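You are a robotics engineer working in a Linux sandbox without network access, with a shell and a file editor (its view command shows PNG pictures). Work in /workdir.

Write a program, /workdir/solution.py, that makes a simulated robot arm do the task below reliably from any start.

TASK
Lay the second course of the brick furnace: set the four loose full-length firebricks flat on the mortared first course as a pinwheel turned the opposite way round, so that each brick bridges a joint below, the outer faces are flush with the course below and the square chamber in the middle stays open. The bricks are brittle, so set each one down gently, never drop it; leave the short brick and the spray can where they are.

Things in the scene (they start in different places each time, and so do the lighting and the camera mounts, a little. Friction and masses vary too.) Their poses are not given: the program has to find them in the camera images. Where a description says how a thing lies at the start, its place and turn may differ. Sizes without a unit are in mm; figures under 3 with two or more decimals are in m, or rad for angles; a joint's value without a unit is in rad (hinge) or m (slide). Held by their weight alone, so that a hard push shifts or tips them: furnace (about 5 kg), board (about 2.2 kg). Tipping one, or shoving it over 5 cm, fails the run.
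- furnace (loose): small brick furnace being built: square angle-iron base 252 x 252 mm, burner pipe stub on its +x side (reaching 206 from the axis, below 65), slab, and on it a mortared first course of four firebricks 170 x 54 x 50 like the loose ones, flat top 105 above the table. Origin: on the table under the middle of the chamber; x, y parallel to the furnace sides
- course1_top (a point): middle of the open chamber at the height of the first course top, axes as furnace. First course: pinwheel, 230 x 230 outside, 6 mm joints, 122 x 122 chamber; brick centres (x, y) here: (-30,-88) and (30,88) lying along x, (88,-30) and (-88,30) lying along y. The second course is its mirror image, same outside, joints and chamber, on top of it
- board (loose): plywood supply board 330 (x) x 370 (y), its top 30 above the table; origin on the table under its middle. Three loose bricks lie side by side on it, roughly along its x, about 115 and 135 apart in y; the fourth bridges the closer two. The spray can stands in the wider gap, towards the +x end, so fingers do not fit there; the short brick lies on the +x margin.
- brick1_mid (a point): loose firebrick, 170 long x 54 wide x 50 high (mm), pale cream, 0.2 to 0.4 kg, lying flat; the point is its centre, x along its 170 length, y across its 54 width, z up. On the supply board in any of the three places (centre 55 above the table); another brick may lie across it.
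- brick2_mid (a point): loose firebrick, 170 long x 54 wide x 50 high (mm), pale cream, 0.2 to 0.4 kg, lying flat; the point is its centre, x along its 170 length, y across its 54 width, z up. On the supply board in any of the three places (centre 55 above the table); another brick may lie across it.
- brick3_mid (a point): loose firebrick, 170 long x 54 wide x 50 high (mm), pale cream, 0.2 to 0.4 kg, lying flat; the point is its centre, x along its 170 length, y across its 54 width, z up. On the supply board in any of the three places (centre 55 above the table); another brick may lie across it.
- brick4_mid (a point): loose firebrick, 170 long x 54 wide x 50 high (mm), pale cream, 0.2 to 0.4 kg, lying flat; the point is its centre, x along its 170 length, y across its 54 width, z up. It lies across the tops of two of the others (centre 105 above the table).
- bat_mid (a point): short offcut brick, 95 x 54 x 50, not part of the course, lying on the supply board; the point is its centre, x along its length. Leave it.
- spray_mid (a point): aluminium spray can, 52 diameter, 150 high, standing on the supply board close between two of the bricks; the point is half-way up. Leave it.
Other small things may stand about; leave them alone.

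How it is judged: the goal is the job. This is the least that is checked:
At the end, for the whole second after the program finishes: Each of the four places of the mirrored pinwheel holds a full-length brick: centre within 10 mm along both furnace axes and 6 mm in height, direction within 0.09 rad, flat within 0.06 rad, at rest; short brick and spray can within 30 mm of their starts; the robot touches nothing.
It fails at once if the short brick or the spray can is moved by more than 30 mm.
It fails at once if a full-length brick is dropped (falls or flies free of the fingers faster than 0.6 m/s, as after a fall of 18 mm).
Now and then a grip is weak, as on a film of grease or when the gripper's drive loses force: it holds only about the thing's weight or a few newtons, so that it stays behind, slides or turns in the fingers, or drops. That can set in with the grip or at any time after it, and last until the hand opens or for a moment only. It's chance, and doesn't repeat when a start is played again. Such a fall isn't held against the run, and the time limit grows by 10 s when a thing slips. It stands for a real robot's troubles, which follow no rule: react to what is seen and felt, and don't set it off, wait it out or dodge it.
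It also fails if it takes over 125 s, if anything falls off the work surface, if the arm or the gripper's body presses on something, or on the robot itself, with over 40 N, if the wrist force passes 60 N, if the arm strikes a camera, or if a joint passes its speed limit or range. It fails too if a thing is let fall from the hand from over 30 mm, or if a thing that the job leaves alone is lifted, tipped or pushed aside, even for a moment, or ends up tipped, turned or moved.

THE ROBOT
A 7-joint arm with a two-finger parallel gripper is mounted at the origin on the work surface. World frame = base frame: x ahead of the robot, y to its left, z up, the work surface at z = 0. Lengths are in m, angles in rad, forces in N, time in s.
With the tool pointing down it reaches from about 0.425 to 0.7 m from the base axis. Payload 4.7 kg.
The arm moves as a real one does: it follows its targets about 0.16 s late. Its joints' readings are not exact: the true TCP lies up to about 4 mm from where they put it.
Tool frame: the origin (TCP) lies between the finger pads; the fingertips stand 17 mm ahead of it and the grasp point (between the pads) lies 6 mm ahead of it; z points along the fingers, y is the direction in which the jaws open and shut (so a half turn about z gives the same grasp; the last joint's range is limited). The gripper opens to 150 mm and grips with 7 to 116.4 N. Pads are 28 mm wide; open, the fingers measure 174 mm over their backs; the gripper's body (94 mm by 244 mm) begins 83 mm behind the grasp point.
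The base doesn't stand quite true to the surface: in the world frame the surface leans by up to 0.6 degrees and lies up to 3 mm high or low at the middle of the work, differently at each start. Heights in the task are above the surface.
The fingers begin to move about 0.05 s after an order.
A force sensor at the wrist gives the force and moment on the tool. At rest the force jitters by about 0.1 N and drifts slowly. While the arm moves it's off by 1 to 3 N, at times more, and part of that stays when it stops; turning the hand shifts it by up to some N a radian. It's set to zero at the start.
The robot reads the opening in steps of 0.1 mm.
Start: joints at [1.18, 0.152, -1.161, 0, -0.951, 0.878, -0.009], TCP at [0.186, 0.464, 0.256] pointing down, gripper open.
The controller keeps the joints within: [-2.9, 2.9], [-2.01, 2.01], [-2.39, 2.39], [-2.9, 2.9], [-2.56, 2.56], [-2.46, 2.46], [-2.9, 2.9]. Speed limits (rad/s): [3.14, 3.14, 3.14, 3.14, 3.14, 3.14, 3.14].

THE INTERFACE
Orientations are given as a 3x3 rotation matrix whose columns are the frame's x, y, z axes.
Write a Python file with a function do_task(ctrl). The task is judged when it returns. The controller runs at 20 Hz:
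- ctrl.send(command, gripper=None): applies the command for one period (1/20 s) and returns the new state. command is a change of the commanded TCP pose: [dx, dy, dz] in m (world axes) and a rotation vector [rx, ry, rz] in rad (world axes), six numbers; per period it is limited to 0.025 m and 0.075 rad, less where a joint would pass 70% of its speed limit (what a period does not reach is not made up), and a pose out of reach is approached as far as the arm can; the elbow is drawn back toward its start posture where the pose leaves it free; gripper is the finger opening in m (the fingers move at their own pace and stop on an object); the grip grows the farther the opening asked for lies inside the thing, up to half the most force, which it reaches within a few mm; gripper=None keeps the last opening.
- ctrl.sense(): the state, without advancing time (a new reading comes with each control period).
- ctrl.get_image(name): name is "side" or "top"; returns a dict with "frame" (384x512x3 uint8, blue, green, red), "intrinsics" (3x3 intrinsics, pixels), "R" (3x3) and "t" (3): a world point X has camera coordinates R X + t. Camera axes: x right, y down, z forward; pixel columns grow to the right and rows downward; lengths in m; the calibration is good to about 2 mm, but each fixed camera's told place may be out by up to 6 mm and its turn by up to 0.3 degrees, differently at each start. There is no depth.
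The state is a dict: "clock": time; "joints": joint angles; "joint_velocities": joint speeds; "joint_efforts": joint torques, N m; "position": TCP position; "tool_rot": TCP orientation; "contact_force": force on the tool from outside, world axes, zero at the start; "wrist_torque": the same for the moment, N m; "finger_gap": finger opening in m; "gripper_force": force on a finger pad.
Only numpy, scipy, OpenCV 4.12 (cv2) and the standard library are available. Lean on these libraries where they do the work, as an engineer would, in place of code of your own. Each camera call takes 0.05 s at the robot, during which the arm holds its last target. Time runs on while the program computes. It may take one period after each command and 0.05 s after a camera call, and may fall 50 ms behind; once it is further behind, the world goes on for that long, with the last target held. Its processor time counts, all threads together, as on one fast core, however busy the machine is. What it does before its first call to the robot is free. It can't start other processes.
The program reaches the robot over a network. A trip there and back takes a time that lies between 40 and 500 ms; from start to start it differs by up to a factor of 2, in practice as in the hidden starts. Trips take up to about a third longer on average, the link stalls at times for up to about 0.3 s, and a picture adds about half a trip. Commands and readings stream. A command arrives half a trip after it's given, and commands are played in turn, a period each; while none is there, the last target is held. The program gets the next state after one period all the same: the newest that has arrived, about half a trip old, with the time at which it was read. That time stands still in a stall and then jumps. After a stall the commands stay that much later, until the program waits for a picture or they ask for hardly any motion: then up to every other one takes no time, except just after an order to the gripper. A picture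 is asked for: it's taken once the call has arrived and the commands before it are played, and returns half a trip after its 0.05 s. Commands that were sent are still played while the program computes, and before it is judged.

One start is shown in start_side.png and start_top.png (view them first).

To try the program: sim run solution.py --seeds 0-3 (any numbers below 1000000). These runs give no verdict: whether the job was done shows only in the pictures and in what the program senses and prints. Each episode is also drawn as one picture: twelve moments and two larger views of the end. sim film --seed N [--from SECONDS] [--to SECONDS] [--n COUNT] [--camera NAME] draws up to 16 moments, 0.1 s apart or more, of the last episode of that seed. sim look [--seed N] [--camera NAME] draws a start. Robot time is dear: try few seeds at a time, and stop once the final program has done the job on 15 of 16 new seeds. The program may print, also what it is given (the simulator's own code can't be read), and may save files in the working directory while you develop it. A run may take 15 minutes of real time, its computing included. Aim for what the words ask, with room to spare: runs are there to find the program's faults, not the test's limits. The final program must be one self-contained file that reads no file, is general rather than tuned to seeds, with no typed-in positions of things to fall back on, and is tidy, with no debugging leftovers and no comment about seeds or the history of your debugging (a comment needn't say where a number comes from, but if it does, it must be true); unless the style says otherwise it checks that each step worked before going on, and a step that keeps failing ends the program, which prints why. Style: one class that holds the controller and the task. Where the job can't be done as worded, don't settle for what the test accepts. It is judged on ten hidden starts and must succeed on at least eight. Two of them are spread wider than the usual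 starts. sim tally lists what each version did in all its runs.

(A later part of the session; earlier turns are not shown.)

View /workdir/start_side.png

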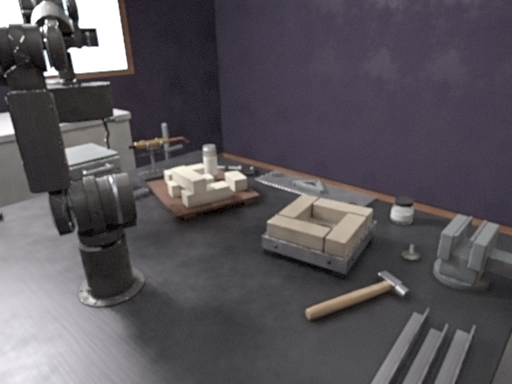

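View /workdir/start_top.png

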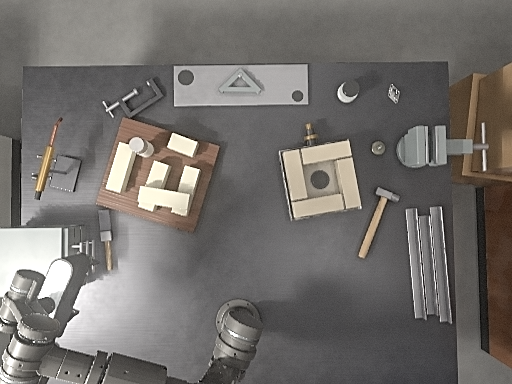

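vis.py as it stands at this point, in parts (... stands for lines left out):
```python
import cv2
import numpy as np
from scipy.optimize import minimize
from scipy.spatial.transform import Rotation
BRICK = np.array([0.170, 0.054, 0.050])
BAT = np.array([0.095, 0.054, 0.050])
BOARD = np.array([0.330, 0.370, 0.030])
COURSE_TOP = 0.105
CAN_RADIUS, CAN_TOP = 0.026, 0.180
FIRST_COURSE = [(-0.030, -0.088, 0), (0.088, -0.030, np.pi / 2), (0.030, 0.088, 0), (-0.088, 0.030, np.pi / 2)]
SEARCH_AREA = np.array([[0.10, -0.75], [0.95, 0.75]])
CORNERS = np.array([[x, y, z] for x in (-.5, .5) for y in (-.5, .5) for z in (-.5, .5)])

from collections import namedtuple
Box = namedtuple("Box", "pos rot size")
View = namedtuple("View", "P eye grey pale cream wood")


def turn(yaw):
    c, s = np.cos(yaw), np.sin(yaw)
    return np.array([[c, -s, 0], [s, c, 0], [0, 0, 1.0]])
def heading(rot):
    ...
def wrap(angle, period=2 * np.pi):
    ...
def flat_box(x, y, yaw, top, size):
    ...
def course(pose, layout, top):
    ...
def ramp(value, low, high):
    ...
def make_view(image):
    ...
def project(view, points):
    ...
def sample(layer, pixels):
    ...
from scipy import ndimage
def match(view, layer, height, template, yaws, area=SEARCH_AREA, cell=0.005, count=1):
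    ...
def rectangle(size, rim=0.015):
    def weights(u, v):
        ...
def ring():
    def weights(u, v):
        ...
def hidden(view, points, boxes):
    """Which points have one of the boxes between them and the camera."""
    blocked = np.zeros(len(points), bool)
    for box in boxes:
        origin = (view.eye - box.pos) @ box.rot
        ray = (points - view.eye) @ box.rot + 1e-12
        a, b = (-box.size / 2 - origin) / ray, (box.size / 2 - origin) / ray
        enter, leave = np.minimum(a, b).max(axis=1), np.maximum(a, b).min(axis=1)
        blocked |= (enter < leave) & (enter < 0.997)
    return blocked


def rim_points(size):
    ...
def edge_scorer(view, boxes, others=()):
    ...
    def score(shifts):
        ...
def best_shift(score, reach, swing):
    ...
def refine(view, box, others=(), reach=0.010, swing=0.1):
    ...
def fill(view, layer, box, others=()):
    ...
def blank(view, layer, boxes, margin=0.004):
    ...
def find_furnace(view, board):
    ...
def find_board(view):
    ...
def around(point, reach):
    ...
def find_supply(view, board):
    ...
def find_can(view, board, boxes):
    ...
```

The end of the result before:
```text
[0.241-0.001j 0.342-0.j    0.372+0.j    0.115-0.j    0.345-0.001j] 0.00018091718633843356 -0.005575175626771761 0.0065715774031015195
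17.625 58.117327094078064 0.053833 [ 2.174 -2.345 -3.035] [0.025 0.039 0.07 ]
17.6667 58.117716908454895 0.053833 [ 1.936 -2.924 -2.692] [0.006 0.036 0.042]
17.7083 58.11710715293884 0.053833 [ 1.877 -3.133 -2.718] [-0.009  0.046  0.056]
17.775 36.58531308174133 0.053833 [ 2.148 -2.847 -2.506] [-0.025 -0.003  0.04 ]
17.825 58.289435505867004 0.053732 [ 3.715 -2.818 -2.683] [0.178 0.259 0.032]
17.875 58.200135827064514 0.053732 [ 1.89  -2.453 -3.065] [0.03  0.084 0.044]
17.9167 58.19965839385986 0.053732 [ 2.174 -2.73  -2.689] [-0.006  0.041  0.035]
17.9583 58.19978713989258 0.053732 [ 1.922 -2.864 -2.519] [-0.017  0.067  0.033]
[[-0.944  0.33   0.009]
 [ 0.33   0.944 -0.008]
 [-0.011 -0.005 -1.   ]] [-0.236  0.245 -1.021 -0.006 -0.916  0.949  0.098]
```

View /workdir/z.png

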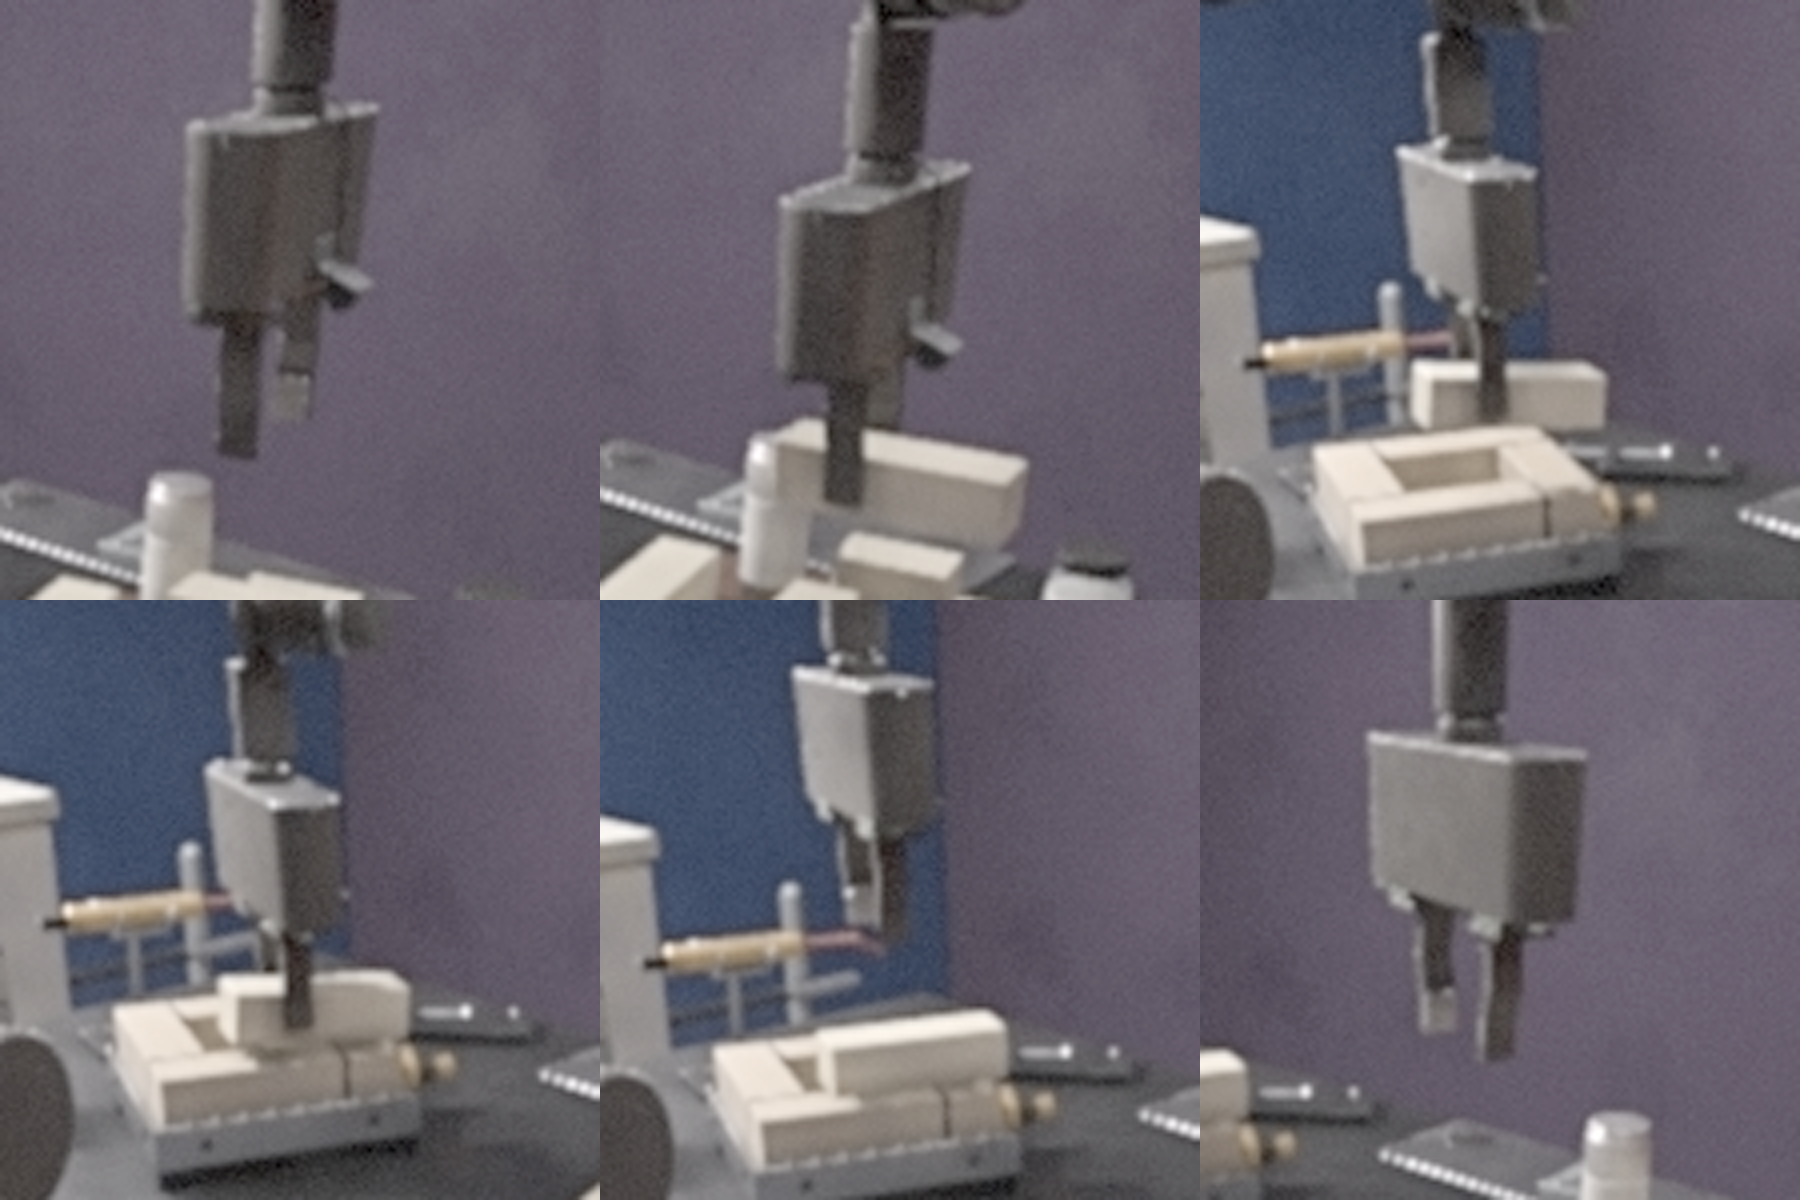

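```bash
cd /workdir; cat > solution.py <<'E'
"""Lay the second course of the brick furnace.

The top camera finds everything by fitting boxes to its picture. The offset between camera and robot is
learnt on the way, from where the fingers first touch a brick and from where laid bricks are then seen.
Bricks are gripped through their centre of mass, set down by touch and checked in a new picture.
"""
from collections import namedtuple

import cv2
import numpy as np
from scipy import ndimage
from scipy.optimize import least_squares, linprog
from scipy.spatial.transform import Rotation

# The things (m, rad). Courses are (x, y, heading) of their bricks in the furnace's frame.
BRICK = np.array([0.170, 0.054, 0.050])
BAT = np.array([0.095, 0.054, 0.050])
BOARD = np.array([0.330, 0.370, 0.030])
FURNACE_BASE = np.array([0.252, 0.252, 0.055])
BED = 0.105
CAN_RADIUS, CAN_TOP = 0.026, 0.180
FIRST_COURSE = [(-0.030, -0.088, 0), (0.088, -0.030, np.pi / 2), (0.030, 0.088, np.pi), (-0.088, 0.030, -np.pi / 2)]
SECOND_COURSE = [(0.030, -0.088, 0), (0.088, 0.030, np.pi / 2), (-0.030, 0.088, np.pi), (-0.088, -0.030, -np.pi / 2)]
SEARCH_AREA = np.array([[0.10, -0.75], [0.95, 0.75]])

# The robot. A hand pose is (x, y, z, yaw, lean): the grasp point, the heading of the tool's x axis and the
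# tool's lean about the jaw axis.
PERIOD = 0.05
GRASP_AHEAD = 0.006
BODY = np.array([0.094, 0.244, 0.130])
BODY_BEHIND = 0.083
SHOULDER, WRIST_BEHIND, WRIST_REACH = np.array([0, 0, 0.241]), 0.345, 0.812
MAX_TWIST = 2.6

# How the job is done.
GRIP_ABOVE_CENTRE = 0.003
CARRY_HEIGHT, TRAVEL_HEIGHT = 0.215, 0.225
SPEED, LIFT_SPEED, TURN_RATE, CREEP_SPEED = 0.36, 0.16, 1.2, 0.006
FIRM_GAP, EMPTY_GAP, LIGHT_SQUEEZE = 0.040, 0.046, 0.0005
TOUCH_FORCE = 4.5
NEAT, ACCEPTABLE = np.array([0.004, 0.004, 0.035]), np.array([0.007, 0.007, 0.06])
TIME_LIMIT, SLIP_ALLOWANCE, MAX_SETBACKS = 125, 10, 5

Box = namedtuple("Box", "pos rot size")
View = namedtuple("View", "P eye grey pale redness wood")
Grasp = namedtuple("Grasp", "brick pose height")
CORNERS = np.array([[x, y, z] for x in (-.5, .5) for y in (-.5, .5) for z in (-.5, .5)])
UP = np.array([0, 0, 1.0, 0, 0])


class Setback(Exception):
    """A step went wrong; the scene has to be looked at afresh."""


class GiveUp(Exception):
    """The job cannot be finished."""


# ---------------------------------------------------------------- geometry

def turn(yaw):
    c, s = np.cos(yaw), np.sin(yaw)
    return np.array([[c, -s, 0], [s, c, 0], [0, 0, 1.0]])


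def axes(yaw):
    """Unit vectors along and across a heading."""
    return turn(yaw)[:2, :2].T


def heading(rot):
    return np.arctan2(rot[1, 0], rot[0, 0])


def azimuth(point):
    return np.arctan2(point[1], point[0])


def wrap(angle, period=2 * np.pi):
    return (angle + period / 2) % period - period / 2


def ramp(value, low, high):
    return np.clip((value - low) / (high - low), 0, 1)


def around(point, reach):
    return np.array([point[:2] - reach, point[:2] + reach])


def flat_box(x, y, yaw, top, size):
    return Box(np.array([x, y, top - size[2] / 2]), turn(yaw), size)


def corners(box, margin=0.0):
    return (CORNERS * (box.size + 2 * margin)) @ box.rot.T + box.pos


def course(furnace, layout, top):
    x, y, yaw = furnace
    return [flat_box(*((u, v) @ axes(yaw) + (x, y)), yaw + a, top, BRICK) for u, v, a in layout]


def distance_to(box, points):
    return np.linalg.norm(np.maximum(np.abs((points - box.pos) @ box.rot) - box.size / 2, 0), axis=-1)


def tool_rotation(pose):
    return turn(pose[3]) @ Rotation.from_rotvec([0, pose[4], 0]).as_matrix() @ np.diag([1.0, -1, -1])


def gripper_body(pose):
    rot = tool_rotation(pose)
    return Box(pose[:3] - rot[:, 2] * (BODY_BEHIND + BODY[2] / 2), rot, BODY)


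def overreach(pose):
    return np.linalg.norm(pose[:3] - tool_rotation(pose)[:, 2] * WRIST_BEHIND - SHOULDER) - WRIST_REACH


def tcp_target(pose):
    """TCP position and rotation for a hand pose; where it is out of reach, the hand points outward."""
    a = azimuth(pose)
    outward = np.array([np.sin(a), -np.cos(a), 0]) * max(overreach(pose), 0) / (0.9 * WRIST_BEHIND)
    rot = Rotation.from_rotvec(outward).as_matrix() @ tool_rotation(pose)
    return pose[:3] - GRASP_AHEAD * rot[:, 2], rot


def twist(pose):
    """Roughly the last joint's angle: zero when the tool's x axis points at the base."""
    return azimuth(pose) - np.pi - pose[3]


def half_turns(pose):
    """The equivalent hand poses that are within the last joint's range."""
    poses = [np.r_[pose[:3], pose[3] + k * np.pi, pose[4] * (-1) ** k] for k in range(-4, 5)]
    return [p for p in poses if abs(twist(p)) < MAX_TWIST]


def smooth_path(waypoints, speeds, blend=0.45):
    """One hand pose per period through the waypoints, with rounded corners, start and stop."""
    waypoints = np.array(waypoints)
    legs = np.diff(waypoints, axis=0)
    turning = np.hypot(legs[:, 3], 2 * legs[:, 4]) / TURN_RATE
    durations = np.maximum(np.linalg.norm(legs[:, :3], axis=1) / speeds, turning)
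    times = np.r_[0, np.cumsum(durations + 1e-6)]
    window = np.hanning(int(blend / PERIOD) + 2)[1:-1]
    ticks = np.arange(2 - len(window), times[-1] / PERIOD + len(window)) * PERIOD
    return np.column_stack([np.convolve(np.interp(ticks, times, w), window / window.sum(), "valid")
                            for w in waypoints.T])


# ---------------------------------------------------------------- vision

def make_view(image):
    """Calibration and colour layers of a picture: pale is any firebrick, wood is the board."""
    frame = image["frame"].astype(np.float32)
    blue, green, red = cv2.split(cv2.GaussianBlur(frame, (0, 0), 0.7))
    level = (blue + green + red) / 3 + 10
    yellowness, redness = (green - blue) / level, (red - green) / level
    yellowness -= np.median(yellowness[::4, ::4])
    redness -= np.median(redness[::4, ::4])
    return View(P=image["intrinsics"] @ np.column_stack([image["R"], image["t"]]),
                eye=-image["R"].T @ image["t"],
                grey=cv2.GaussianBlur(cv2.cvtColor(frame, cv2.COLOR_BGR2GRAY), (0, 0), 0.6),
                pale=ramp(yellowness, 0.025, 0.05) * ramp(level, 100, 140) * ramp(redness, 0.17, 0.13),
                redness=redness, wood=ramp(redness, 0.08, 0.12))


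def project(view, points):
    uvw = points @ view.P[:, :3].T + view.P[:, 3]
    return uvw[..., :2] / uvw[..., 2:]


def sample(view, layer, points):
    pixels = project(view, points).reshape(-1, 2).T[::-1]
    return ndimage.map_coordinates(layer, pixels, order=1, mode="nearest").reshape(points.shape[:-1])


def silhouette(view, boxes, margin):
    mask = np.zeros_like(view.grey)
    for box in boxes:
        outline = np.round(project(view, corners(box, margin)) * 16).astype(np.int32)
        cv2.fillConvexPoly(mask, cv2.convexHull(outline), 1, shift=4)
    return mask


def hidden(view, points, boxes):
    """Which points have one of the boxes between them and the camera."""
    blocked = np.zeros(len(points), bool)
    for box in boxes:
        origin = (view.eye - box.pos) @ box.rot
        ray = (points - view.eye) @ box.rot + 1e-12
        a, b = (-box.size / 2 - origin) / ray, (box.size / 2 - origin) / ray
        enter, leave = np.minimum(a, b).max(axis=1), np.maximum(a, b).min(axis=1)
        blocked |= (enter < leave) & (enter < 0.997)
    return blocked


def rectangle_template(size, rim=0.015):
    def weights(u, v):
        outside = np.maximum(np.abs(u) - size[0] / 2, np.abs(v) - size[1] / 2)
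        return 1.0 * (outside < 0) - ((outside > 0) & (outside < rim))
    return np.hypot(*size[:2]) / 2 + 1.5 * rim, weights


def ring_template():
    def weights(u, v):
        d = np.maximum(np.abs(u), np.abs(v))
        return 1.0 * ((d > 0.061) & (d < 0.115)) - 3.0 * (d < 0.03) - ((d > 0.115) & (d < 0.14))
    return 0.2, weights


def match(view, layer, height, template, yaws, area=SEARCH_AREA, cell=0.005, count=1):
    """The best few (score, x, y, yaw) of a template laid on the plane z = height."""
    xs, ys = (np.arange(low, high, cell) for low, high in area.T)
    grid = np.stack(np.meshgrid(xs, ys, [height], indexing="ij"), axis=-1)[:, :, 0]
    plan = sample(view, layer, grid).astype(np.float32)
    reach, weights = template
    k = int(reach / cell) + 1
    offsets = np.moveaxis(np.mgrid[-k:k + 1, -k:k + 1] * cell, 0, -1)
    scores = []
    for yaw in yaws:
        w = weights(*(offsets @ axis for axis in axes(yaw)))
        w = np.where(w > 0, w / w[w > 0].sum(), -0.35 * w / w[w < 0].sum())
        scores.append(cv2.filter2D(plan, -1, w.astype(np.float32), borderType=cv2.BORDER_CONSTANT))
    scores, found, near = np.array(scores), [], int(0.05 / cell)
    for _ in range(count):
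        a, i, j = np.unravel_index(scores.argmax(), scores.shape)
        found.append((scores[a, i, j], xs[i], ys[j], yaws[a]))
        alike = np.abs(wrap(yaws - yaws[a], np.pi)) < 0.7
        scores[alike, max(i - near, 0):i + near + 1, max(j - near, 0):j + near + 1] = -1
    return found


def visible_edges(view, box, others):
    """Points on the rim of a box's top, the points at the foot of the faces in view, and outward normals."""
    points, normals = [], []
    for axis, count in ((0, 10), (1, 14)):
        span = box.size[1 - axis] / 2 - 0.006
        for normal in np.eye(3)[axis], -np.eye(3)[axis]:
            along = np.outer(np.linspace(-span, span, count), np.eye(3)[1 - axis])
            points.append(along + (normal + (0, 0, 1)) * box.size / 2)
            normals.append(np.tile(normal, (count, 1)))
    top, normals = np.vstack(points) @ box.rot.T + box.pos, np.vstack(normals) @ box.rot.T
    facing = ((view.eye - top) * normals).sum(axis=1) > 0
    foot = top - np.outer(facing, box.rot[:, 2] * box.size[2])
    foot = np.where(hidden(view, foot, others)[:, None], top, foot)
    return np.array([top, foot, normals])[:, ~hidden(view, top, others)]


def fit_outline(view, boxes, others, reach, swing):
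    """The shift (dx, dy, dyaw) of a group of boxes that puts most contrast on their outlines, and that contrast."""
    centre = np.mean([b.pos for b in boxes], axis=0)
    parts = [visible_edges(view, box, [b for b in [*boxes, *others] if b is not box]) for box in boxes]
    top, foot, normals = np.concatenate(parts, axis=1)
    if len(top) < 8:
        return np.zeros(3), 0.0
    edges = np.array([top, foot]) - centre
    x, y, z = np.moveaxis(np.array([edges - 0.0025 * normals, edges + 0.0025 * normals]), -1, 0)
    shift, step = np.zeros(3), np.array([0.0025, 0.0025, 0.03])
    counts = np.ceil(np.array([reach, reach, swing]) / step)
    for _ in range(4):
        grid = np.stack(np.meshgrid(*[np.arange(-n, n + 1) for n in counts]), axis=-1).reshape(-1, 3)
        trials = shift + grid * step
        dx, dy, dyaw = trials.T[:, :, None, None, None]
        c, s = np.cos(dyaw), np.sin(dyaw)
        probes = np.stack(np.broadcast_arrays(c * x - s * y + dx, s * x + c * y + dy, z), axis=-1) + centre
        level = sample(view, view.grey, probes)
        rise = np.maximum((level[:, 0] - level[:, 1]).max(axis=1), 0)
        contrast = (np.sqrt(rise + 10) - np.sqrt(10)).mean(axis=1)
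        shift, step, counts = trials[contrast.argmax()], step / 2.5, (2, 2, 2)
    return shift, contrast.max()


def refine(view, box, others=(), reach=0.010, swing=0.09):
    (dx, dy, dyaw), contrast = fit_outline(view, [box], others, reach, swing)
    return Box(box.pos + (dx, dy, 0), turn(dyaw) @ box.rot, box.size), contrast


def top_mean(view, layer, box, others=()):
    """Mean of a layer over the visible part of a box's top."""
    u, v = np.meshgrid(np.linspace(-.45, .45, 16), np.linspace(-.33, .33, 5))
    points = (np.column_stack([u.ravel(), v.ravel(), np.full(u.size, .5)]) * box.size) @ box.rot.T + box.pos
    points = points[~hidden(view, points, others)]
    return sample(view, layer, points).mean() if len(points) else 0.0


def find_board(view):
    score, *pose = match(view, view.wood + 0.5 * view.pale, BOARD[2], rectangle_template(BOARD, 0.025),
                         np.radians(np.arange(-90, 90, 3)), cell=0.008)[0]
    if score < 0.4:
        raise Setback("the supply board is not to be seen")
    return flat_box(*pose, BOARD[2], BOARD)


def find_furnace(view, board):
    pale = view.pale * (1 - silhouette(view, [board], 0.02))
    score, *pose = match(view, pale, BED, ring_template(), np.radians(np.arange(-45, 45, 5)))[0]
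    shift, contrast = fit_outline(view, course(pose, FIRST_COURSE, BED), [], 0.012, 0.09)
    if score < 0.5 or contrast < 3:
        raise Setback("the furnace is not to be seen")
    return pose + shift


def find_supply(view, board):
    """The four loose bricks, the bridging one first, and the short brick."""
    area, level = around(board.pos, 0.28), BOARD[2] + BRICK[2]
    yaws = heading(board.rot) + np.radians(np.arange(-40, 41, 5))
    pale = view.pale * silhouette(view, [board._replace(size=BOARD + (0, 0, 0.1))], 0.02)
    template = rectangle_template(BRICK)
    _, *pose = match(view, pale, level + BRICK[2], template, yaws + np.pi / 2, area, 0.004)[0]
    fits = [refine(view, flat_box(*pose, level + BRICK[2], BRICK), reach=0.02)]
    for _, *pose in match(view, pale, level, template, yaws, area, 0.004, count=3):
        fits.append(refine(view, flat_box(*pose, level, BRICK), [fits[0][0]], reach=0.014))
    bricks = [box for box, _ in fits]
    pale = pale * (1 - silhouette(view, bricks, 0.004))
    _, *pose = match(view, pale, level, rectangle_template(BAT), np.radians(np.arange(0, 180, 10)), area)[0]
    fits.append(refine(view, flat_box(*pose, level, BAT), bricks))
    if min(contrast for _, contrast in fits) < 3:
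        raise Setback("not all loose bricks are to be seen")
    return bricks, fits[-1][0]


def find_can(view, board, boxes):
    """The can's axis: a grey column on the board, with a round top."""
    metal = (1 - view.wood) * (1 - view.pale) * ramp(view.grey, 70, 110) * (1 - silhouette(view, boxes, -0.004))
    u, v = np.meshgrid(np.arange(-0.125, 0.126, 0.0025), np.arange(-0.12, 0.121, 0.0025))
    spots = np.column_stack([u.ravel(), v.ravel(), np.zeros(u.size)]) @ board.rot.T + (*board.pos[:2], 0)
    angles = np.linspace(0, 2 * np.pi, 24, endpoint=False)
    circle = np.column_stack([np.cos(angles), np.sin(angles), 0 * angles])
    column = np.vstack([circle[::3] * 0.018 + (0, 0, z) for z in (0.04, 0.11, CAN_TOP)])
    rating = sample(view, metal, spots[:, None] + column).mean(axis=1)
    if rating.max() < 0.25:
        raise Setback("the spray can is not to be seen")
    spots = spots[rating > 0.7 * rating.max()]
    inner, outer = (sample(view, view.grey, spots[:, None] + circle * radius + (0, 0, CAN_TOP))
                    for radius in (CAN_RADIUS - 0.004, CAN_RADIUS + 0.002))
    return spots[np.sqrt(np.abs(inner - outer)).mean(axis=1).argmax(), :2]


def resting_pose(x, y, yaw, supports):
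    """A brick at (x, y, yaw), lowered until its centre can sink no further on the supports or the table."""
    u, v = np.meshgrid(np.linspace(-.48, .48, 25) * BRICK[0], np.linspace(-.42, .42, 7) * BRICK[1])
    local = np.column_stack([u.ravel(), v.ravel()])
    spots, ground = local @ axes(yaw) + (x, y), np.zeros(len(local))
    for box in supports:
        inside = (np.abs((spots - box.pos[:2]) @ box.rot[:2, :2]) < box.size[:2] / 2).all(axis=1)
        ground[inside] = np.maximum(ground[inside], box.pos[2] + box.size[2] / 2)
    # The underside is the lowest plane above the ground; slopes are split by sign so that level is preferred.
    plane = linprog([1, 1e-3, 1e-3, 1e-3, 1e-3], -np.column_stack([np.ones(len(local)), local, -local]), -ground).x
    pitch, roll = np.arctan(plane[1:3] - plane[3:])
    rot = turn(yaw) @ Rotation.from_euler("YX", [-pitch, roll]).as_matrix()
    return Box(np.array([x, y, plane[0] + BRICK[2] / 2 / rot[2, 2]]), rot, BRICK)


def find_stray(view, cream, bricks, fixtures):
    """A fallen brick anywhere on the bench, given the bricks that are accounted for; None if there is none."""
    known = silhouette(view, bricks, 0.003)
    fresh, level, fits = cream * (1 - known), 0.1, []
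    for _, x, y, yaw in match(view, cream * (1 - 0.6 * known), level, rectangle_template(BRICK),
                              np.radians(np.arange(0, 180, 7.5)), count=3):
        top = np.array([x, y, level])
        for reach in (0.02, 0.008):
            box = flat_box(*top[:2], yaw, top[2], BRICK)
            for _ in range(2):
                box = resting_pose(*box.pos[:2], yaw, bricks + fixtures)
                lid = box.pos + box.rot[:, 2] * BRICK[2] / 2
                seen = view.eye + (top - view.eye) * (lid[2] - view.eye[2]) / (top[2] - view.eye[2])
                box = box._replace(pos=box.pos + seen - lid)
            box, contrast = refine(view, box, bricks + fixtures, reach, 0.12)
            top, yaw = box.pos + box.rot[:, 2] * BRICK[2] / 2, heading(box.rot)
        if contrast > 2.5 and top_mean(view, cream, box, bricks) > 0.7 and top_mean(view, fresh, box) > 0.15:
            fits.append((contrast * top_mean(view, fresh, box) ** 0.5, box))
    return max(fits, key=lambda fit: fit[0])[1] if fits else None


def offset_basis(point):
    """The camera-to-robot offset is affine over the bench: this matrix times six terms of unit prior spread."""
    return np.kron(np.eye(2), [0.006, 0.005 * (point[0] - 0.5), 0.005 * point[1]])


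# ---------------------------------------------------------------- the task

class CourseLayer:
    def __init__(self, ctrl):
        self.ctrl = ctrl
        self.state = ctrl.sense()
        self.deadline = self.state["clock"] + TIME_LIMIT
        self.target = self.state["position"].copy(), self.state["tool_rot"].copy()
        self.opening = self.state["finger_gap"]
        self.pose = np.r_[self.grasp_point(), 0, 0]
        home_yaw = azimuth(self.pose) - np.pi
        self.pose[3] = home_yaw + wrap(heading(self.state["tool_rot"]) - home_yaw)
        self.home = self.pose.copy()
        self.view = self.board = self.furnace = self.bat = self.can = self.tan_limit = None
        self.loose = []               # bricks still to be laid
        self.laid = {}                # slot number -> brick in it
        self.unchecked = {}           # slot number -> (grasp, hand pose at release), until seen in a picture
        self.equations = []           # (coefficients, value) on the terms of the camera-to-robot offset
        self.offset_terms = np.zeros(6)
        self.bed_level = None         # how much higher than nominal the furnace is, relative to the board
        self.setbacks = 0

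    # ---- moving

    def grasp_point(self):
        return self.state["position"] + GRASP_AHEAD * self.state["tool_rot"][:, 2]

    def measured_pose(self):
        yaw = self.pose[3] + wrap(heading(self.state["tool_rot"]) - self.pose[3])
        return np.r_[self.grasp_point(), yaw, self.pose[4]]

    def time_left(self):
        return self.deadline - self.state["clock"]

    def step(self, pose=None):
        """Command one period toward a hand pose, within the controller's limits."""
        if pose is not None:
            self.pose = np.array(pose)
        (position, rot), (old_position, old_rot) = tcp_target(self.pose), self.target
        shift, spin = position - old_position, Rotation.from_matrix(rot @ old_rot.T).as_rotvec()
        shift *= 0.024 / max(np.linalg.norm(shift), 0.024)
        spin *= 0.072 / max(np.linalg.norm(spin), 0.072)
        self.target = old_position + shift, Rotation.from_rotvec(spin).as_matrix() @ old_rot
        self.state = self.ctrl.send(np.r_[shift, spin], self.opening)

    def glide(self, waypoints, speeds, watch=None, blend=0.45):
        for pose in smooth_path([self.pose, *waypoints], speeds, blend):
            self.step(pose)
            if watch:
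                watch()

    def settle(self, tolerance=0.002, watch=None):
        """Wait until the arm is at its target, making up any motion that the controller has dropped."""
        for _ in range(3):
            since, place = self.state["clock"], self.state["position"]
            while self.state["clock"] - since < 0.9:
                miss = np.linalg.norm(self.state["position"] - self.target[0])
                skew = Rotation.from_matrix(self.state["tool_rot"] @ self.target[1].T).magnitude()
                if miss < tolerance and skew < 0.01 + 2 * tolerance:
                    return
                if np.linalg.norm(self.state["position"] - place) > 0.002:
                    since, place = self.state["clock"], self.state["position"]
                self.step()
                if watch:
                    watch()
            print("RESYNC", self.state["position"] - self.target[0], skew)
            self.target = self.state["position"].copy(), self.state["tool_rot"].copy()
        raise Setback("the arm does not reach its target")

    def wait_for(self, condition, timeout):
        start = self.state["clock"]
        while not condition():
            if self.state["clock"] - start > timeout:
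                return False
            self.step()
        return True

    def travel(self, goal):
        """Move the empty hand to a pose at travel height, on an arc round the base."""
        start = np.r_[self.pose[:2], max(self.pose[2], TRAVEL_HEIGHT), self.pose[3:]]
        share = np.linspace(0, 1, 7)[:, None]
        arc = start + share * (goal - start)
        radius = np.hypot(*start[:2]) + share * (np.hypot(*goal[:2]) - np.hypot(*start[:2]))
        angle = azimuth(start) + share * (azimuth(goal) - azimuth(start))
        arc[:, :2] = radius * np.hstack([np.cos(angle), np.sin(angle)])
        self.glide(arc, np.r_[LIFT_SPEED, np.full(6, SPEED)])

    # ---- camera and robot

    def to_robot(self, point):
        return point[:2] + offset_basis(point) @ self.offset_terms

    def learn(self, coefficients, value):
        """Add one measurement of the camera-to-robot offset and solve for it again."""
        self.equations.append((coefficients, value))
        a, b = (np.array(column) / 0.001 for column in zip(*self.equations))

        def residuals(terms):
            misfit = a @ terms - b
            return np.r_[misfit / (1 + (misfit / 2) ** 2) ** 0.25, terms]
        self.offset_terms = least_squares(residuals, self.offset_terms).x
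        print("   learn", np.round(b - a @ self.offset_terms, 1), "off b", 1000 * (self.to_robot(self.board.pos) - self.board.pos[:2]), "f", 1000 * (self.to_robot(self.furnace) - self.furnace[:2]))

    def learn_from_laid(self, seen, grasp, release):
        """A brick lies centred between the jaws, and as far along them as it was when picked up."""
        (along, across), (picked_along, _) = axes(release[3]), axes(grasp.pose[3])
        miss = release[:2] - seen.pos[:2]
        self.learn(across @ offset_basis(seen.pos), across @ miss)
        self.learn(along @ offset_basis(seen.pos) - picked_along @ offset_basis(grasp.brick.pos),
                   along @ miss - picked_along @ (grasp.pose[:2] - grasp.brick.pos[:2]))

    # ---- looking

    def look(self):
        self.view = make_view(self.ctrl.get_image("top"))
        self.state = self.ctrl.sense()

    def cream(self):
        """The layer of loose-brick colour, as against the first course's tan."""
        return self.view.pale * ramp(self.view.redness, self.tan_limit + 0.008, self.tan_limit - 0.008)

    def slots(self):
        return course(self.furnace, SECOND_COURSE, BED + BRICK[2])

    def fixtures(self):
        return [self.board, flat_box(*self.furnace, FURNACE_BASE[2], FURNACE_BASE),
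                *course(self.furnace, FIRST_COURSE, BED)]

    def bricks(self):
        return [*self.loose, *self.laid.values(), self.bat]

    def in_view(self, boxes, pose):
        """Whether the arm at a pose leaves the boxes open to the top camera."""
        arm = Box(np.r_[pose[:2] / 2, pose[2] + 0.40], turn(azimuth(pose)),
                  np.array([np.hypot(*pose[:2]) + 0.12, 0.19, 0.2]))
        points = np.vstack([corners(box, 0.006) for box in boxes])
        return not hidden(self.view, points, [arm, gripper_body(pose)]).any()

    def survey(self):
        self.look()
        self.board = find_board(self.view)
        self.furnace = find_furnace(self.view, self.board)
        self.loose, self.bat = find_supply(self.view, self.board)
        self.can = find_can(self.view, self.board, self.bricks())
        groups = self.loose, course(self.furnace, FIRST_COURSE, BED)
        self.tan_limit = np.mean([[top_mean(self.view, self.view.redness, b) for b in group] for group in groups])

    def find_again(self, brick, reach):
        """A known brick in the latest picture, or None if it is no longer there."""
        others = [b for b in self.bricks() if b is not brick]
        seen, contrast = refine(self.view, brick, others + self.fixtures(), reach)
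        print("   again", np.round(1000 * (seen.pos - brick.pos), 1), round(contrast, 1), round(top_mean(self.view, self.cream(), seen, others), 2))
        return seen if contrast > 2.5 and top_mean(self.view, self.cream(), seen, others) > 0.8 else None

    def update_scene(self):
        """Take a picture and update every brick that the arm leaves in view; returns whether all were found."""
        self.look()
        count = len(self.bricks())
        for number, brick in list(self.laid.items()):
            if self.in_view([brick], self.pose):
                seen = self.laid[number] = self.find_again(brick, 0.018 if number in self.unchecked else 0.007)
                laying = self.unchecked.pop(number, None)
                if seen is None:
                    del self.laid[number]
                elif laying:
                    self.learn_from_laid(seen, *laying)
                    print("   slot", number, "error", np.round(1000 * self.misfit(number), 1), "yawdiff", wrap(heading(seen.rot) - laying[1][3], np.pi))
        found = [self.find_again(b, 0.007) if self.in_view([b], self.pose) else b for b in self.loose]
        self.loose = [b for b in found if b is not None]
        return len(self.bricks()) == count

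    def inspect_course(self, pose):
        """Check the laid bricks from a hand pose, swung aside as far as it takes to uncover them."""
        swing = 0.04 * np.sign(self.board.pos[1] - self.furnace[1])
        while not self.in_view(list(self.laid.values()), pose):
            pose = np.r_[turn(swing) @ pose[:3], pose[3] + swing, pose[4]]
        self.travel(pose)
        self.settle(0.02)
        if not self.update_scene():
            raise Setback("a brick is not where it was left")

    def misfit(self, number):
        """How a laid brick lies in its slot: along, across and turned."""
        slot, brick = self.slots()[number], self.laid[number]
        shift = (brick.pos - slot.pos) @ slot.rot
        return np.abs(np.r_[shift[:2], wrap(heading(brick.rot) - heading(slot.rot), np.pi)])

    def recover(self):
        """Swing the arm clear of the bench and account for all four bricks."""
        self.opening = 0.085
        side = np.sign(self.pose[1])
        spot = np.array([self.home[0], side * abs(self.home[1]), self.home[2]])
        self.travel(min(half_turns(np.r_[spot, azimuth(spot), 0]), key=lambda p: abs(p[3] - self.pose[3])))
        self.settle(0.02)
        self.update_scene()
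        while len(self.loose) + len(self.laid) < 4:
            stray = find_stray(self.view, self.cream(), self.bricks(), self.fixtures())
            print("   stray", stray)
            if stray is None:
                raise Setback("a brick cannot be found")
            self.loose.insert(0, stray)
            for number, slot in enumerate(self.slots()):
                aligned = abs(stray.rot[:, 0] @ slot.rot[:, 0]) > 0.95 and stray.rot[2, 2] > 0.99
                if number not in self.laid and aligned and np.linalg.norm(stray.pos - slot.pos) < 0.025:
                    self.laid[number] = self.loose.pop(0)

    # ---- planning

    def clearance(self, pose, brick, opening):
        """The least room round the open fingers and the gripper's body, less the room wanted."""
        rot, others = tool_rotation(pose), [b for b in self.bricks() if b is not brick] + self.fixtures()
        finger = np.array([(x, side * (opening / 2 + y), z) for x in (-0.014, 0, 0.014) for side in (-1, 1)
                           for y in (0, 0.012) for z in (0.011, -0.015, -0.04, -0.07)]) @ rot.T + pose[:3]
        body = gripper_body(pose)
        face = np.array([(x, y, 0.5) for x in (-.5, 0, .5) for y in np.linspace(-.5, .5, 9)]) * BODY @ rot.T + body.pos
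        rim = np.linspace(0, 2 * np.pi, 16, endpoint=False)
        can = np.array([(*(self.can + CAN_RADIUS * axes(a)[0]), z) for a in rim for z in np.arange(CAN_TOP, 0.1, -0.02)])
        return min(distance_to(body, can).min() - 0.014,
                   np.linalg.norm(finger[:, :2] - self.can, axis=1).min() - CAN_RADIUS - 0.010,
                   min(distance_to(b, finger).min() for b in others) - 0.004,
                   min(distance_to(b, face).min() for b in others) - 0.008)

    def plan_grasp(self, brick, opening):
        """A hand pose on a brick: through its centre and upright, or as near to that as there is room for."""
        yaw, slope = heading(brick.rot), -np.arcsin(brick.rot[2, 0])
        options = [(shift, lean) for shift in np.arange(-0.05, 0.051, 0.005) for lean in np.arange(-0.35, 0.36, 0.05)]
        best = -np.inf, None
        for shift, lean in sorted(options, key=lambda o: abs(o[0]) / 0.02 + abs(o[1]) / 0.35):
            pose = np.r_[brick.pos + brick.rot @ (shift, 0, GRIP_ABOVE_CENTRE), yaw, slope + lean]
            room = self.clearance(pose, brick, opening)
            if room >= 0:
                return pose, room
            if room > best[0]:
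                best = room, pose
        return best[1], best[0]

    @staticmethod
    def placed_pose(brick, pose, goal):
        """The hand pose that holds a brick at a goal box, given the pose that holds it where it lies."""
        held = (pose[:3] - brick.pos) @ brick.rot
        yaw = pose[3] - heading(brick.rot)
        lean = pose[4] + np.cos(yaw) * np.arcsin(brick.rot[2, 0])
        return np.r_[goal.pos + goal.rot @ (held[0], 0, held[2]), heading(goal.rot) + yaw, lean]

    def plan_move(self, brick, pose, numbers):
        """The best (slot number, grasp pose, goal box) for a brick: little turning, far slots first, in reach."""
        plans = []
        for number in numbers:
            slot = self.slots()[number]
            for grip in half_turns(pose):
                for goal in slot, slot._replace(rot=slot.rot @ turn(np.pi)):
                    end = self.placed_pose(brick, grip, goal)
                    end[3] = grip[3] + wrap(end[3] - grip[3])
                    cost = 0.3 * abs(grip[3] - self.pose[3]) + abs(end[3] - grip[3])
                    cost += 100 * (abs(twist(end)) > MAX_TWIST)
                    cost += 60 * max(overreach(end + 0.05 * UP), 0) - 5 * np.linalg.norm(slot.pos - self.board.pos)
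                    plans.append((cost, number, grip, goal))
        return min(plans, key=lambda plan: plan[0])[1:]

    def choose_brick(self, opening):
        """The next loose brick and its grasp: the highest first, else one with room for the hand."""
        best = None
        for brick in sorted(self.loose, key=lambda b: (-round(b.pos[2] / 0.01), np.linalg.norm(b.pos[:2] - self.furnace[:2]))):
            pose, room = self.plan_grasp(brick, opening)
            if room >= 0:
                return brick, pose
            if best is None or room > best[0]:
                best = room, brick, pose
        if best[0] < -0.003:
            raise Setback("there is no room for the fingers at any loose brick")
        return best[1:]

    # ---- handling

    def level_at(self, point):
        on_furnace = np.linalg.norm(point[:2] - self.furnace[:2]) < 0.16
        return (self.bed_level or 0.0) if on_furnace else 0.0

    def robot_pose(self, pose):
        return np.r_[self.to_robot(pose), pose[2] + self.level_at(pose), pose[3:]]

    def force_change(self, reference):
        return self.state["contact_force"] - reference

    def check_held(self):
        if self.state["finger_gap"] < EMPTY_GAP:
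            self.deadline += SLIP_ALLOWANCE
            raise Setback("the brick slipped out of the fingers")

    def close_on(self, brick):
        """Close slowly, noting where the first finger touches, then grip firmly."""
        history = [self.state]
        while self.opening > FIRM_GAP:
            self.opening = max(self.opening - 0.0025, FIRM_GAP)
            self.step()
            history.append(self.state)

        def closed():
            history.append(self.state)
            return self.state["gripper_force"] > 40 or self.state["finger_gap"] < EMPTY_GAP
        self.wait_for(closed, 1.2)
        width = self.state["finger_gap"]
        print("   grip", width, self.state["gripper_force"])
        if not EMPTY_GAP < width < BRICK[1] + 0.003:
            raise Setback(f"the fingers closed to {1000 * width:.0f} mm, which is not a brick's width")
        first = next((i for i, s in enumerate(history) if s["gripper_force"] > 0.05), 0)
        pushing = [s for s in history[first:] if s["finger_gap"] > width + 0.001]
        if first > 2:
            across, moment_axis = axes(self.pose[3])[1], tool_rotation(self.pose)[:, 0]
            before, during = (np.mean([s["wrist_torque"] @ moment_axis for s in states])
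                              for states in (history[:first][-5:], pushing or history[first:first + 1]))
            gap = np.mean([s["finger_gap"] for s in history[first - 1:first + 1]])
            aside = np.sign(during - before) * (gap - width) / 2 if pushing else 0.0
            print("   pinch", aside, during - before, len(pushing))
            self.learn(across @ offset_basis(brick.pos), across @ (history[first]["position"][:2] - brick.pos[:2]
                       + GRASP_AHEAD * history[first]["tool_rot"][:2, 2]) + aside)

    def pick(self, brick, pose):
        """Go down on a brick from above and grip it."""
        goal = self.robot_pose(pose)
        self.travel(np.r_[goal[:2], TRAVEL_HEIGHT, goal[3:]])
        self.settle(0.004)
        reference = self.state["contact_force"]

        def check_free():
            if np.linalg.norm(self.force_change(reference)) > 12:
                raise Setback("the hand touched something on its way down")
        self.glide([goal], LIFT_SPEED, check_free, blend=0.6)
        self.settle(0.002, check_free)
        self.close_on(brick)
        for _ in range(2):
            if self.state["gripper_force"] > 40:
                break
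            print("The grip is weak; gripping again.")
            self.open_hand()
            self.close_on(brick)
        return Grasp(brick, self.measured_pose(), self.grasp_point()[2] - goal[2])

    def open_hand(self):
        self.opening = 0.078
        if not self.wait_for(lambda: self.state["finger_gap"] > 0.060, 2.0):
            raise GiveUp("the fingers do not open")

    def carry(self, goal):
        """Lift the brick and take it over to a pose, passing on the near side of the can."""
        start = np.r_[self.pose[:2], goal[2], self.pose[3:]]
        along, across = axes(heading(self.board.rot))
        path = [start]
        if (start[:2] - self.can) @ across * ((goal[:2] - self.can) @ across) < 0:
            via = self.can - 0.13 * along
            if (start[:2] - via) @ along > 0:
                path.append(np.r_[start[:2] - 0.7 * ((start[:2] - via) @ along) * along, start[2:]])
            share = abs((start[:2] - via) @ across) / abs((start[:2] - goal[:2]) @ across)
            between = start + share * (goal - start)
            if (between[:2] - via) @ along > 0:
                path.append(np.r_[via, between[2:]])
        self.glide([*path, goal], np.r_[LIFT_SPEED, np.full(len(path), SPEED)], self.check_held, blend=0.55)
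        self.settle(0.004, self.check_held)

    def set_down(self, goal, margin):
        """Lower the brick to `margin` above the goal, creep on until it is felt to rest, and let go."""
        reference, width = self.state["contact_force"], self.state["finger_gap"]

        def watch():
            self.check_held()
            # With a light grip, a brick that has slid or turned in the fingers is pushed back, not crushed.
            if self.pose[2] < goal[2] + 0.055:
                self.opening = width - LIGHT_SQUEEZE
        if self.pose[2] > goal[2] + 0.05:
            entry = np.r_[self.pose[:2], goal[2] + 0.04, goal[3:]]
            self.glide([entry, goal + (margin + 0.008) * UP, goal + margin * UP], np.array([0.12, 0.07, 0.03]), watch)
        else:
            self.glide([goal + margin * UP], 0.03, watch)
        while self.force_change(reference)[2] < TOUCH_FORCE or self.grasp_point()[2] > self.pose[2] + 0.012:
            if self.pose[2] < goal[2] - 0.016:
                raise Setback("the brick was not felt to come to rest")
            self.step(self.pose - CREEP_SPEED * PERIOD * UP)
        rest = self.grasp_point()[2]
        print("   touch", 1000 * (rest - goal[2]), 1000 * (self.pose[2] - goal[2]), self.force_change(reference), self.state["gripper_force"])
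        self.glide([np.r_[self.pose[:2], rest, self.pose[3:]]], 0.05, blend=0.15)
        for _ in range(4):
            self.step()
        self.opening, release = 0.078, self.measured_pose()
        start = self.state["clock"]
        while self.state["finger_gap"] < width + 0.001 and self.state["clock"] - start < 2:
            release = self.measured_pose()
            self.step()
        self.open_hand()
        return release

    def lay(self, brick, pose, number, goal):
        """Move a brick into a slot."""
        in_slot = self.laid.get(number) is brick
        print("LAY", round(self.state["clock"], 1), number, in_slot, np.round(pose, 3))
        grasp = self.pick(brick, pose)
        self.loose = [b for b in self.loose if b is not brick]
        self.laid.pop(number, None)
        # The grasp has refined the offset, so the brick's place in the hand is worked out afresh.
        held = np.r_[pose[:2] + grasp.pose[:2] - self.to_robot(pose), pose[2] + grasp.height, pose[3:]]
        end = self.robot_pose(self.placed_pose(brick, held, goal))
        end[3] = pose[3] + wrap(end[3] - pose[3])
        if in_slot:
            self.glide([self.pose + 0.007 * UP, end + 0.007 * UP], 0.03, self.check_held)
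            self.settle(0.002, self.check_held)
        else:
            # Coming in a little outward and ahead opens the joints to both neighbours.
            aside = self.slots()[number].rot[:2, :2] @ (0.005, -0.005)
            self.carry(np.r_[end[:2] + aside, CARRY_HEIGHT + self.level_at(end), end[3:]])
        release = self.set_down(end, 0.005 if self.bed_level is None else 0.0025)
        if self.bed_level is None:
            self.bed_level = np.clip(release[2] - end[2], -0.008, 0.008)
        self.laid[number], self.unchecked[number] = goal, (grasp, release)
        self.glide([np.r_[self.pose[:2], TRAVEL_HEIGHT, self.pose[3:]]], LIFT_SPEED)

    # ---- the job

    def slot_to_mend(self):
        """The worst laid brick that wants setting again, as far as time allows; None if there is none."""
        spare = self.time_left() - 19 * len(self.loose)
        limit = NEAT if spare > 22 else ACCEPTABLE
        ratios = {n: (self.misfit(n) / limit).max() for n in self.laid if n not in self.unchecked}
        return max(ratios, key=ratios.get) if ratios and max(ratios.values()) > 1 else None

    def advance(self):
        """Lay or mend one brick; returns False once the course is complete and checked."""
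        opening = 0.082 if self.equations else 0.096
        if self.loose:
            if self.unchecked and not self.update_scene():
                raise Setback("a loose brick is not where it was")
            brick, pose = self.choose_brick(opening)
            number, pose, goal = self.plan_move(brick, pose, [n for n in range(4) if n not in self.laid])
            self.opening = opening
        else:
            pose = self.pose
        if self.unchecked:
            self.inspect_course(np.r_[self.to_robot(pose), TRAVEL_HEIGHT, pose[3:]])
        faulty = self.slot_to_mend()
        if faulty is not None:
            brick, self.opening = self.laid[faulty], 0.078
            number, pose, goal = self.plan_move(brick, self.plan_grasp(brick, self.opening)[0], [faulty])
        elif not self.loose:
            return False
        if self.time_left() < 10:
            raise GiveUp("time has run out")
        self.lay(brick, pose, number, goal)
        return True

    def run(self):
        surveyed, upset = False, False
        while True:
            try:
                if not surveyed:
                    self.survey()
                    surveyed = True
                elif upset:
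                    self.recover()
                upset = False
                if not self.advance():
                    worst = np.max([self.misfit(n) for n in self.laid], axis=0)
                    print(f"Second course laid: within {1000 * worst[:2].max():.1f} mm and {worst[2]:.3f} rad as seen.")
                    return
            except Setback as setback:
                print(f"Setback at {self.state['clock']:.1f} s: {setback}.")
                upset, self.setbacks = True, self.setbacks + 1
                if self.setbacks > MAX_SETBACKS:
                    raise GiveUp(f"too many setbacks, the last being that {setback}")


def do_task(ctrl):
    try:
        CourseLayer(ctrl).run()
    except GiveUp as reason:
        print(f"Stopped: {reason}.")
E
cat > mk.py <<'E'
# builds dev.py = solution.py + a logging wrapper
import sys
s=open('solution.py').read()
s+='''
_do=do_task
def do_task(ctrl):
    import pickle,time,traceback
    np.set_printoptions(precision=3,suppress=True,linewidth=200)
    log=[];ims=[]
    class W:
        def sense(s): return ctrl.sense()
        def send(s,c,gripper=None):
            st=ctrl.send(c,gripper); log.append((np.array(c),gripper,st)); return st
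        def get_image(s,n):
            im=ctrl.get_image(n); ims.append((n,len(log),im)); return im
    name='/workdir/logs/%d.pkl'%(time.time_ns()//1000%10**10); print(name)
    try: _do(W())
    except Exception: traceback.print_exc(); print(traceback.format_exc())
    pickle.dump((log,ims),open(name,'wb'))
'''
open('dev.py','w').write(s)
E
mkdir -p logs; python3 mk.py; sim run dev.py --seeds 0-1
```

```text
seed 0: ran (77.48 s, 0.53 s of it while the program computed)
  peaks (forces smoothed over 0.04 s; joint_speed as a share of its limit): {'wrist_N': 17.34, 'joint_speed': 0.35}
  printed:
    /workdir/logs/4193655808.pkl
    LAY 0.3 3 False [ 0.584 -0.333  0.108 -1.392  0.   ]
    RESYNC [0.002 0.001 0.004] 0.013192068252151508
       grip 0.053732 58.16869854927063
       pinch -0.003332999999999999 -0.12270817691520426 4
       learn [-0.1] off b [-2.91  -0.525] f [-2.524 -0.455]
       touch 3.7957805006449963 -0.09999999999990572 [-0.118  0.053  5.359] 28.54878008365631
       again [ 0.  -0.4  0. ] 8.1 0.99
       again [ 0.2 -0.2  0. ] 8.1 1.0
       again [ 0.1 -0.2  0. ] 8.2 1.0
       again [5.8 4.2 0. ] 5.6 1.0
       learn [ 0.  -0.1] off b [-3.605  2.019] f [-4.415  2.282]
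       learn [ 0.1 -0.   0.4] off b [-4.207  4.023] f [-5.46  0.18]
       slot 3 error [ 6.1  3.7 20.2] yawdiff 0.020111183995274118
    LAY 18.9 3 True [ 0.409  0.337  0.133 -1.942  0.   ]
       grip 0.053833 57.92478024959564
       pinch -0.0016412500000000003 -0.15589364549418602 2
       learn [ 0.1  0.3  0.4 -0.3] off b [-4.26   4.138] f [-5.69   0.381]
       touch -0.0914754159318798 -4.999999999999838 [ 0.086 -0.309 10.12 ] 30.040658712387085
       again [0.  0.2 0. ] 8.0 0.99
       again [0. 0. 0.] 8.1 1.0
       again [0. 0. 0.] 8.2 1.0
       again [ 1.7 -1.   0. ] 6.0 1.0
       learn [ 0.1  0.7  0.4  0.1 -1. ] off b [-4.371  4.677] f [-5.87   1.026]
       learn [ 0.1  0.7  0.4  0.1 -1.  -0.1] off b [-4.37   4.675] f [-5.87   1.022]
       slot 3 error [ 0.3  2.  25.2] yawdiff -0.02541627805794011
    LAY 32.3 2 False [ 0.532 -0.151  0.058 -2.887  0.   ]
       grip 0.053833 58.01362931728363
       pinch 0.001514999999999999 0.17281824426350129 1
       learn [ 0.2  0.6  0.4  0.1 -1.  -0.1  0.1] off b [-4.167  2.584] f [-6.566 -0.946]
       touch -0.2093467129087867 -5.599999999999855 [ 0.766 -1.056  4.904] 27.206954956054688
       again [0. 0. 0.] 8.4 1.0
       again [0. 0. 0.] 8.2 1.0
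       again [0.2 0.4 0. ] 7.0 1.0
       again [4.2 0.6 0. ] 6.7 1.0
       learn [ 0.3  0.6 -0.   0.1 -1.  -0.1 -0.5  0.6] off b [-4.175  1.97 ] f [-6.998 -1.972]
       learn [-0.5  1.   0.   0.5 -0.7 -0.1 -0.3  0.8  1.6] off b [-3.618  2.256] f [-7.449 -1.592]
       slot 2 error [3.6 2.1 8.6] yawdiff -0.012368027254382241
    LAY 47.4 1 False [ 0.54  -0.284  0.058 -2.891  0.   ]
       grip 0.053833 57.901246165041044
       pinch -0.0012625000000000032 -0.21083881922268194 1
       learn [-0.5  1.  -0.   0.5 -0.7 -0.1 -0.2  0.8  1.6 -0.2] off b [-3.64   2.408] f [-7.412 -1.515]
       touch -0.30692476968269267 -5.599999999999827 [-0.161  0.134  4.989] 30.421442985534668
       again [0.2 0.2 0. ] 8.4 1.0
       again [-0.2  0.   0. ] 7.0 1.0
       again [-0.8  0.2  0. ] 6.5 1.0
       again [ 1.7 -1.2  0. ] 7.2 1.0
       learn [-0.3  1.3 -0.1  0.7 -0.4 -0.1 -0.1  0.8  1.1 -0.2 -0.8] off b [-3.87   2.417] f [-7.858 -1.352]
       learn [-0.2  1.3 -0.   0.7 -0.4 -0.1 -0.1  1.   1.2 -0.2 -0.8 -0.2] off b [-3.984  2.447] f [-7.822 -1.22 ]
       slot 1 error [0.4 2.1 2.9] yawdiff -0.003283815860427808
    LAY 62.9 0 False [ 0.6   -0.388  0.058 -2.987  0.   ]
       grip 0.053833 57.95885682106018
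       pinch 0.0 0.14969612297824383 0
       learn [-0.1  1.3  0.1  0.8 -0.4 -0.1 -0.3  0.9  1.3 -0.4 -0.8 -0.2  0.4] off b [-3.992  2.254] f [-7.868 -1.29 ]
       touch 5.330685264695073 1.0000000000000286 [-0.431 -0.791  6.979] 24.652824103832245
       again [0.  0.2 0. ] 7.2 1.0
       again [0. 0. 0.] 6.5 1.0
       again [0.  0.2 0. ] 7.4 1.0
       again [ 1.9 -0.6  0. ] 7.2 1.0
       learn [-0.1  1.3  0.   0.8 -0.4 -0.1 -0.3  0.8  1.3 -0.4 -0.8 -0.3  0.3  0.3] off b [-4.038  2.195] f [-7.921 -1.39 ]
       learn [-0.5  1.5  0.   1.  -0.2 -0.1 -0.3  0.9  0.8 -0.4 -0.6 -0.5  0.4  0.3  0.9] off b [-3.711  2.295] f [-8.061 -1.256]
       slot 0 error [ 2.   0.2 16.1] yawdiff -0.016161239105375813
    Second course laid: within 2.8 mm and 0.031 rad as seen.
seed 1: ran (5.78 s, 2.12 s of it while the program computed)
  peaks (forces smoothed over 0.04 s; joint_speed as a share of its limit): {'wrist_N': 0.1, 'joint_speed': 0.0}
  printed:
    /workdir/logs/4193641721.pkl
    Setback at 0.3 s: the spray can is not to be seen.
    Setback at 1.0 s: the spray can is not to be seen.
    Setback at 1.8 s: the spray can is not to be seen.
    Setback at 2.6 s: the spray can is not to be seen.
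    Setback at 3.3 s: the spray can is not to be seen.
    Setback at 4.0 s: the spray can is not to be seen.
    Stopped: too many setbacks, the last being that the spray can is not to be seen.
seed 0 drawn, picture: /workdir/pics/film_15_0.png
2 run
```

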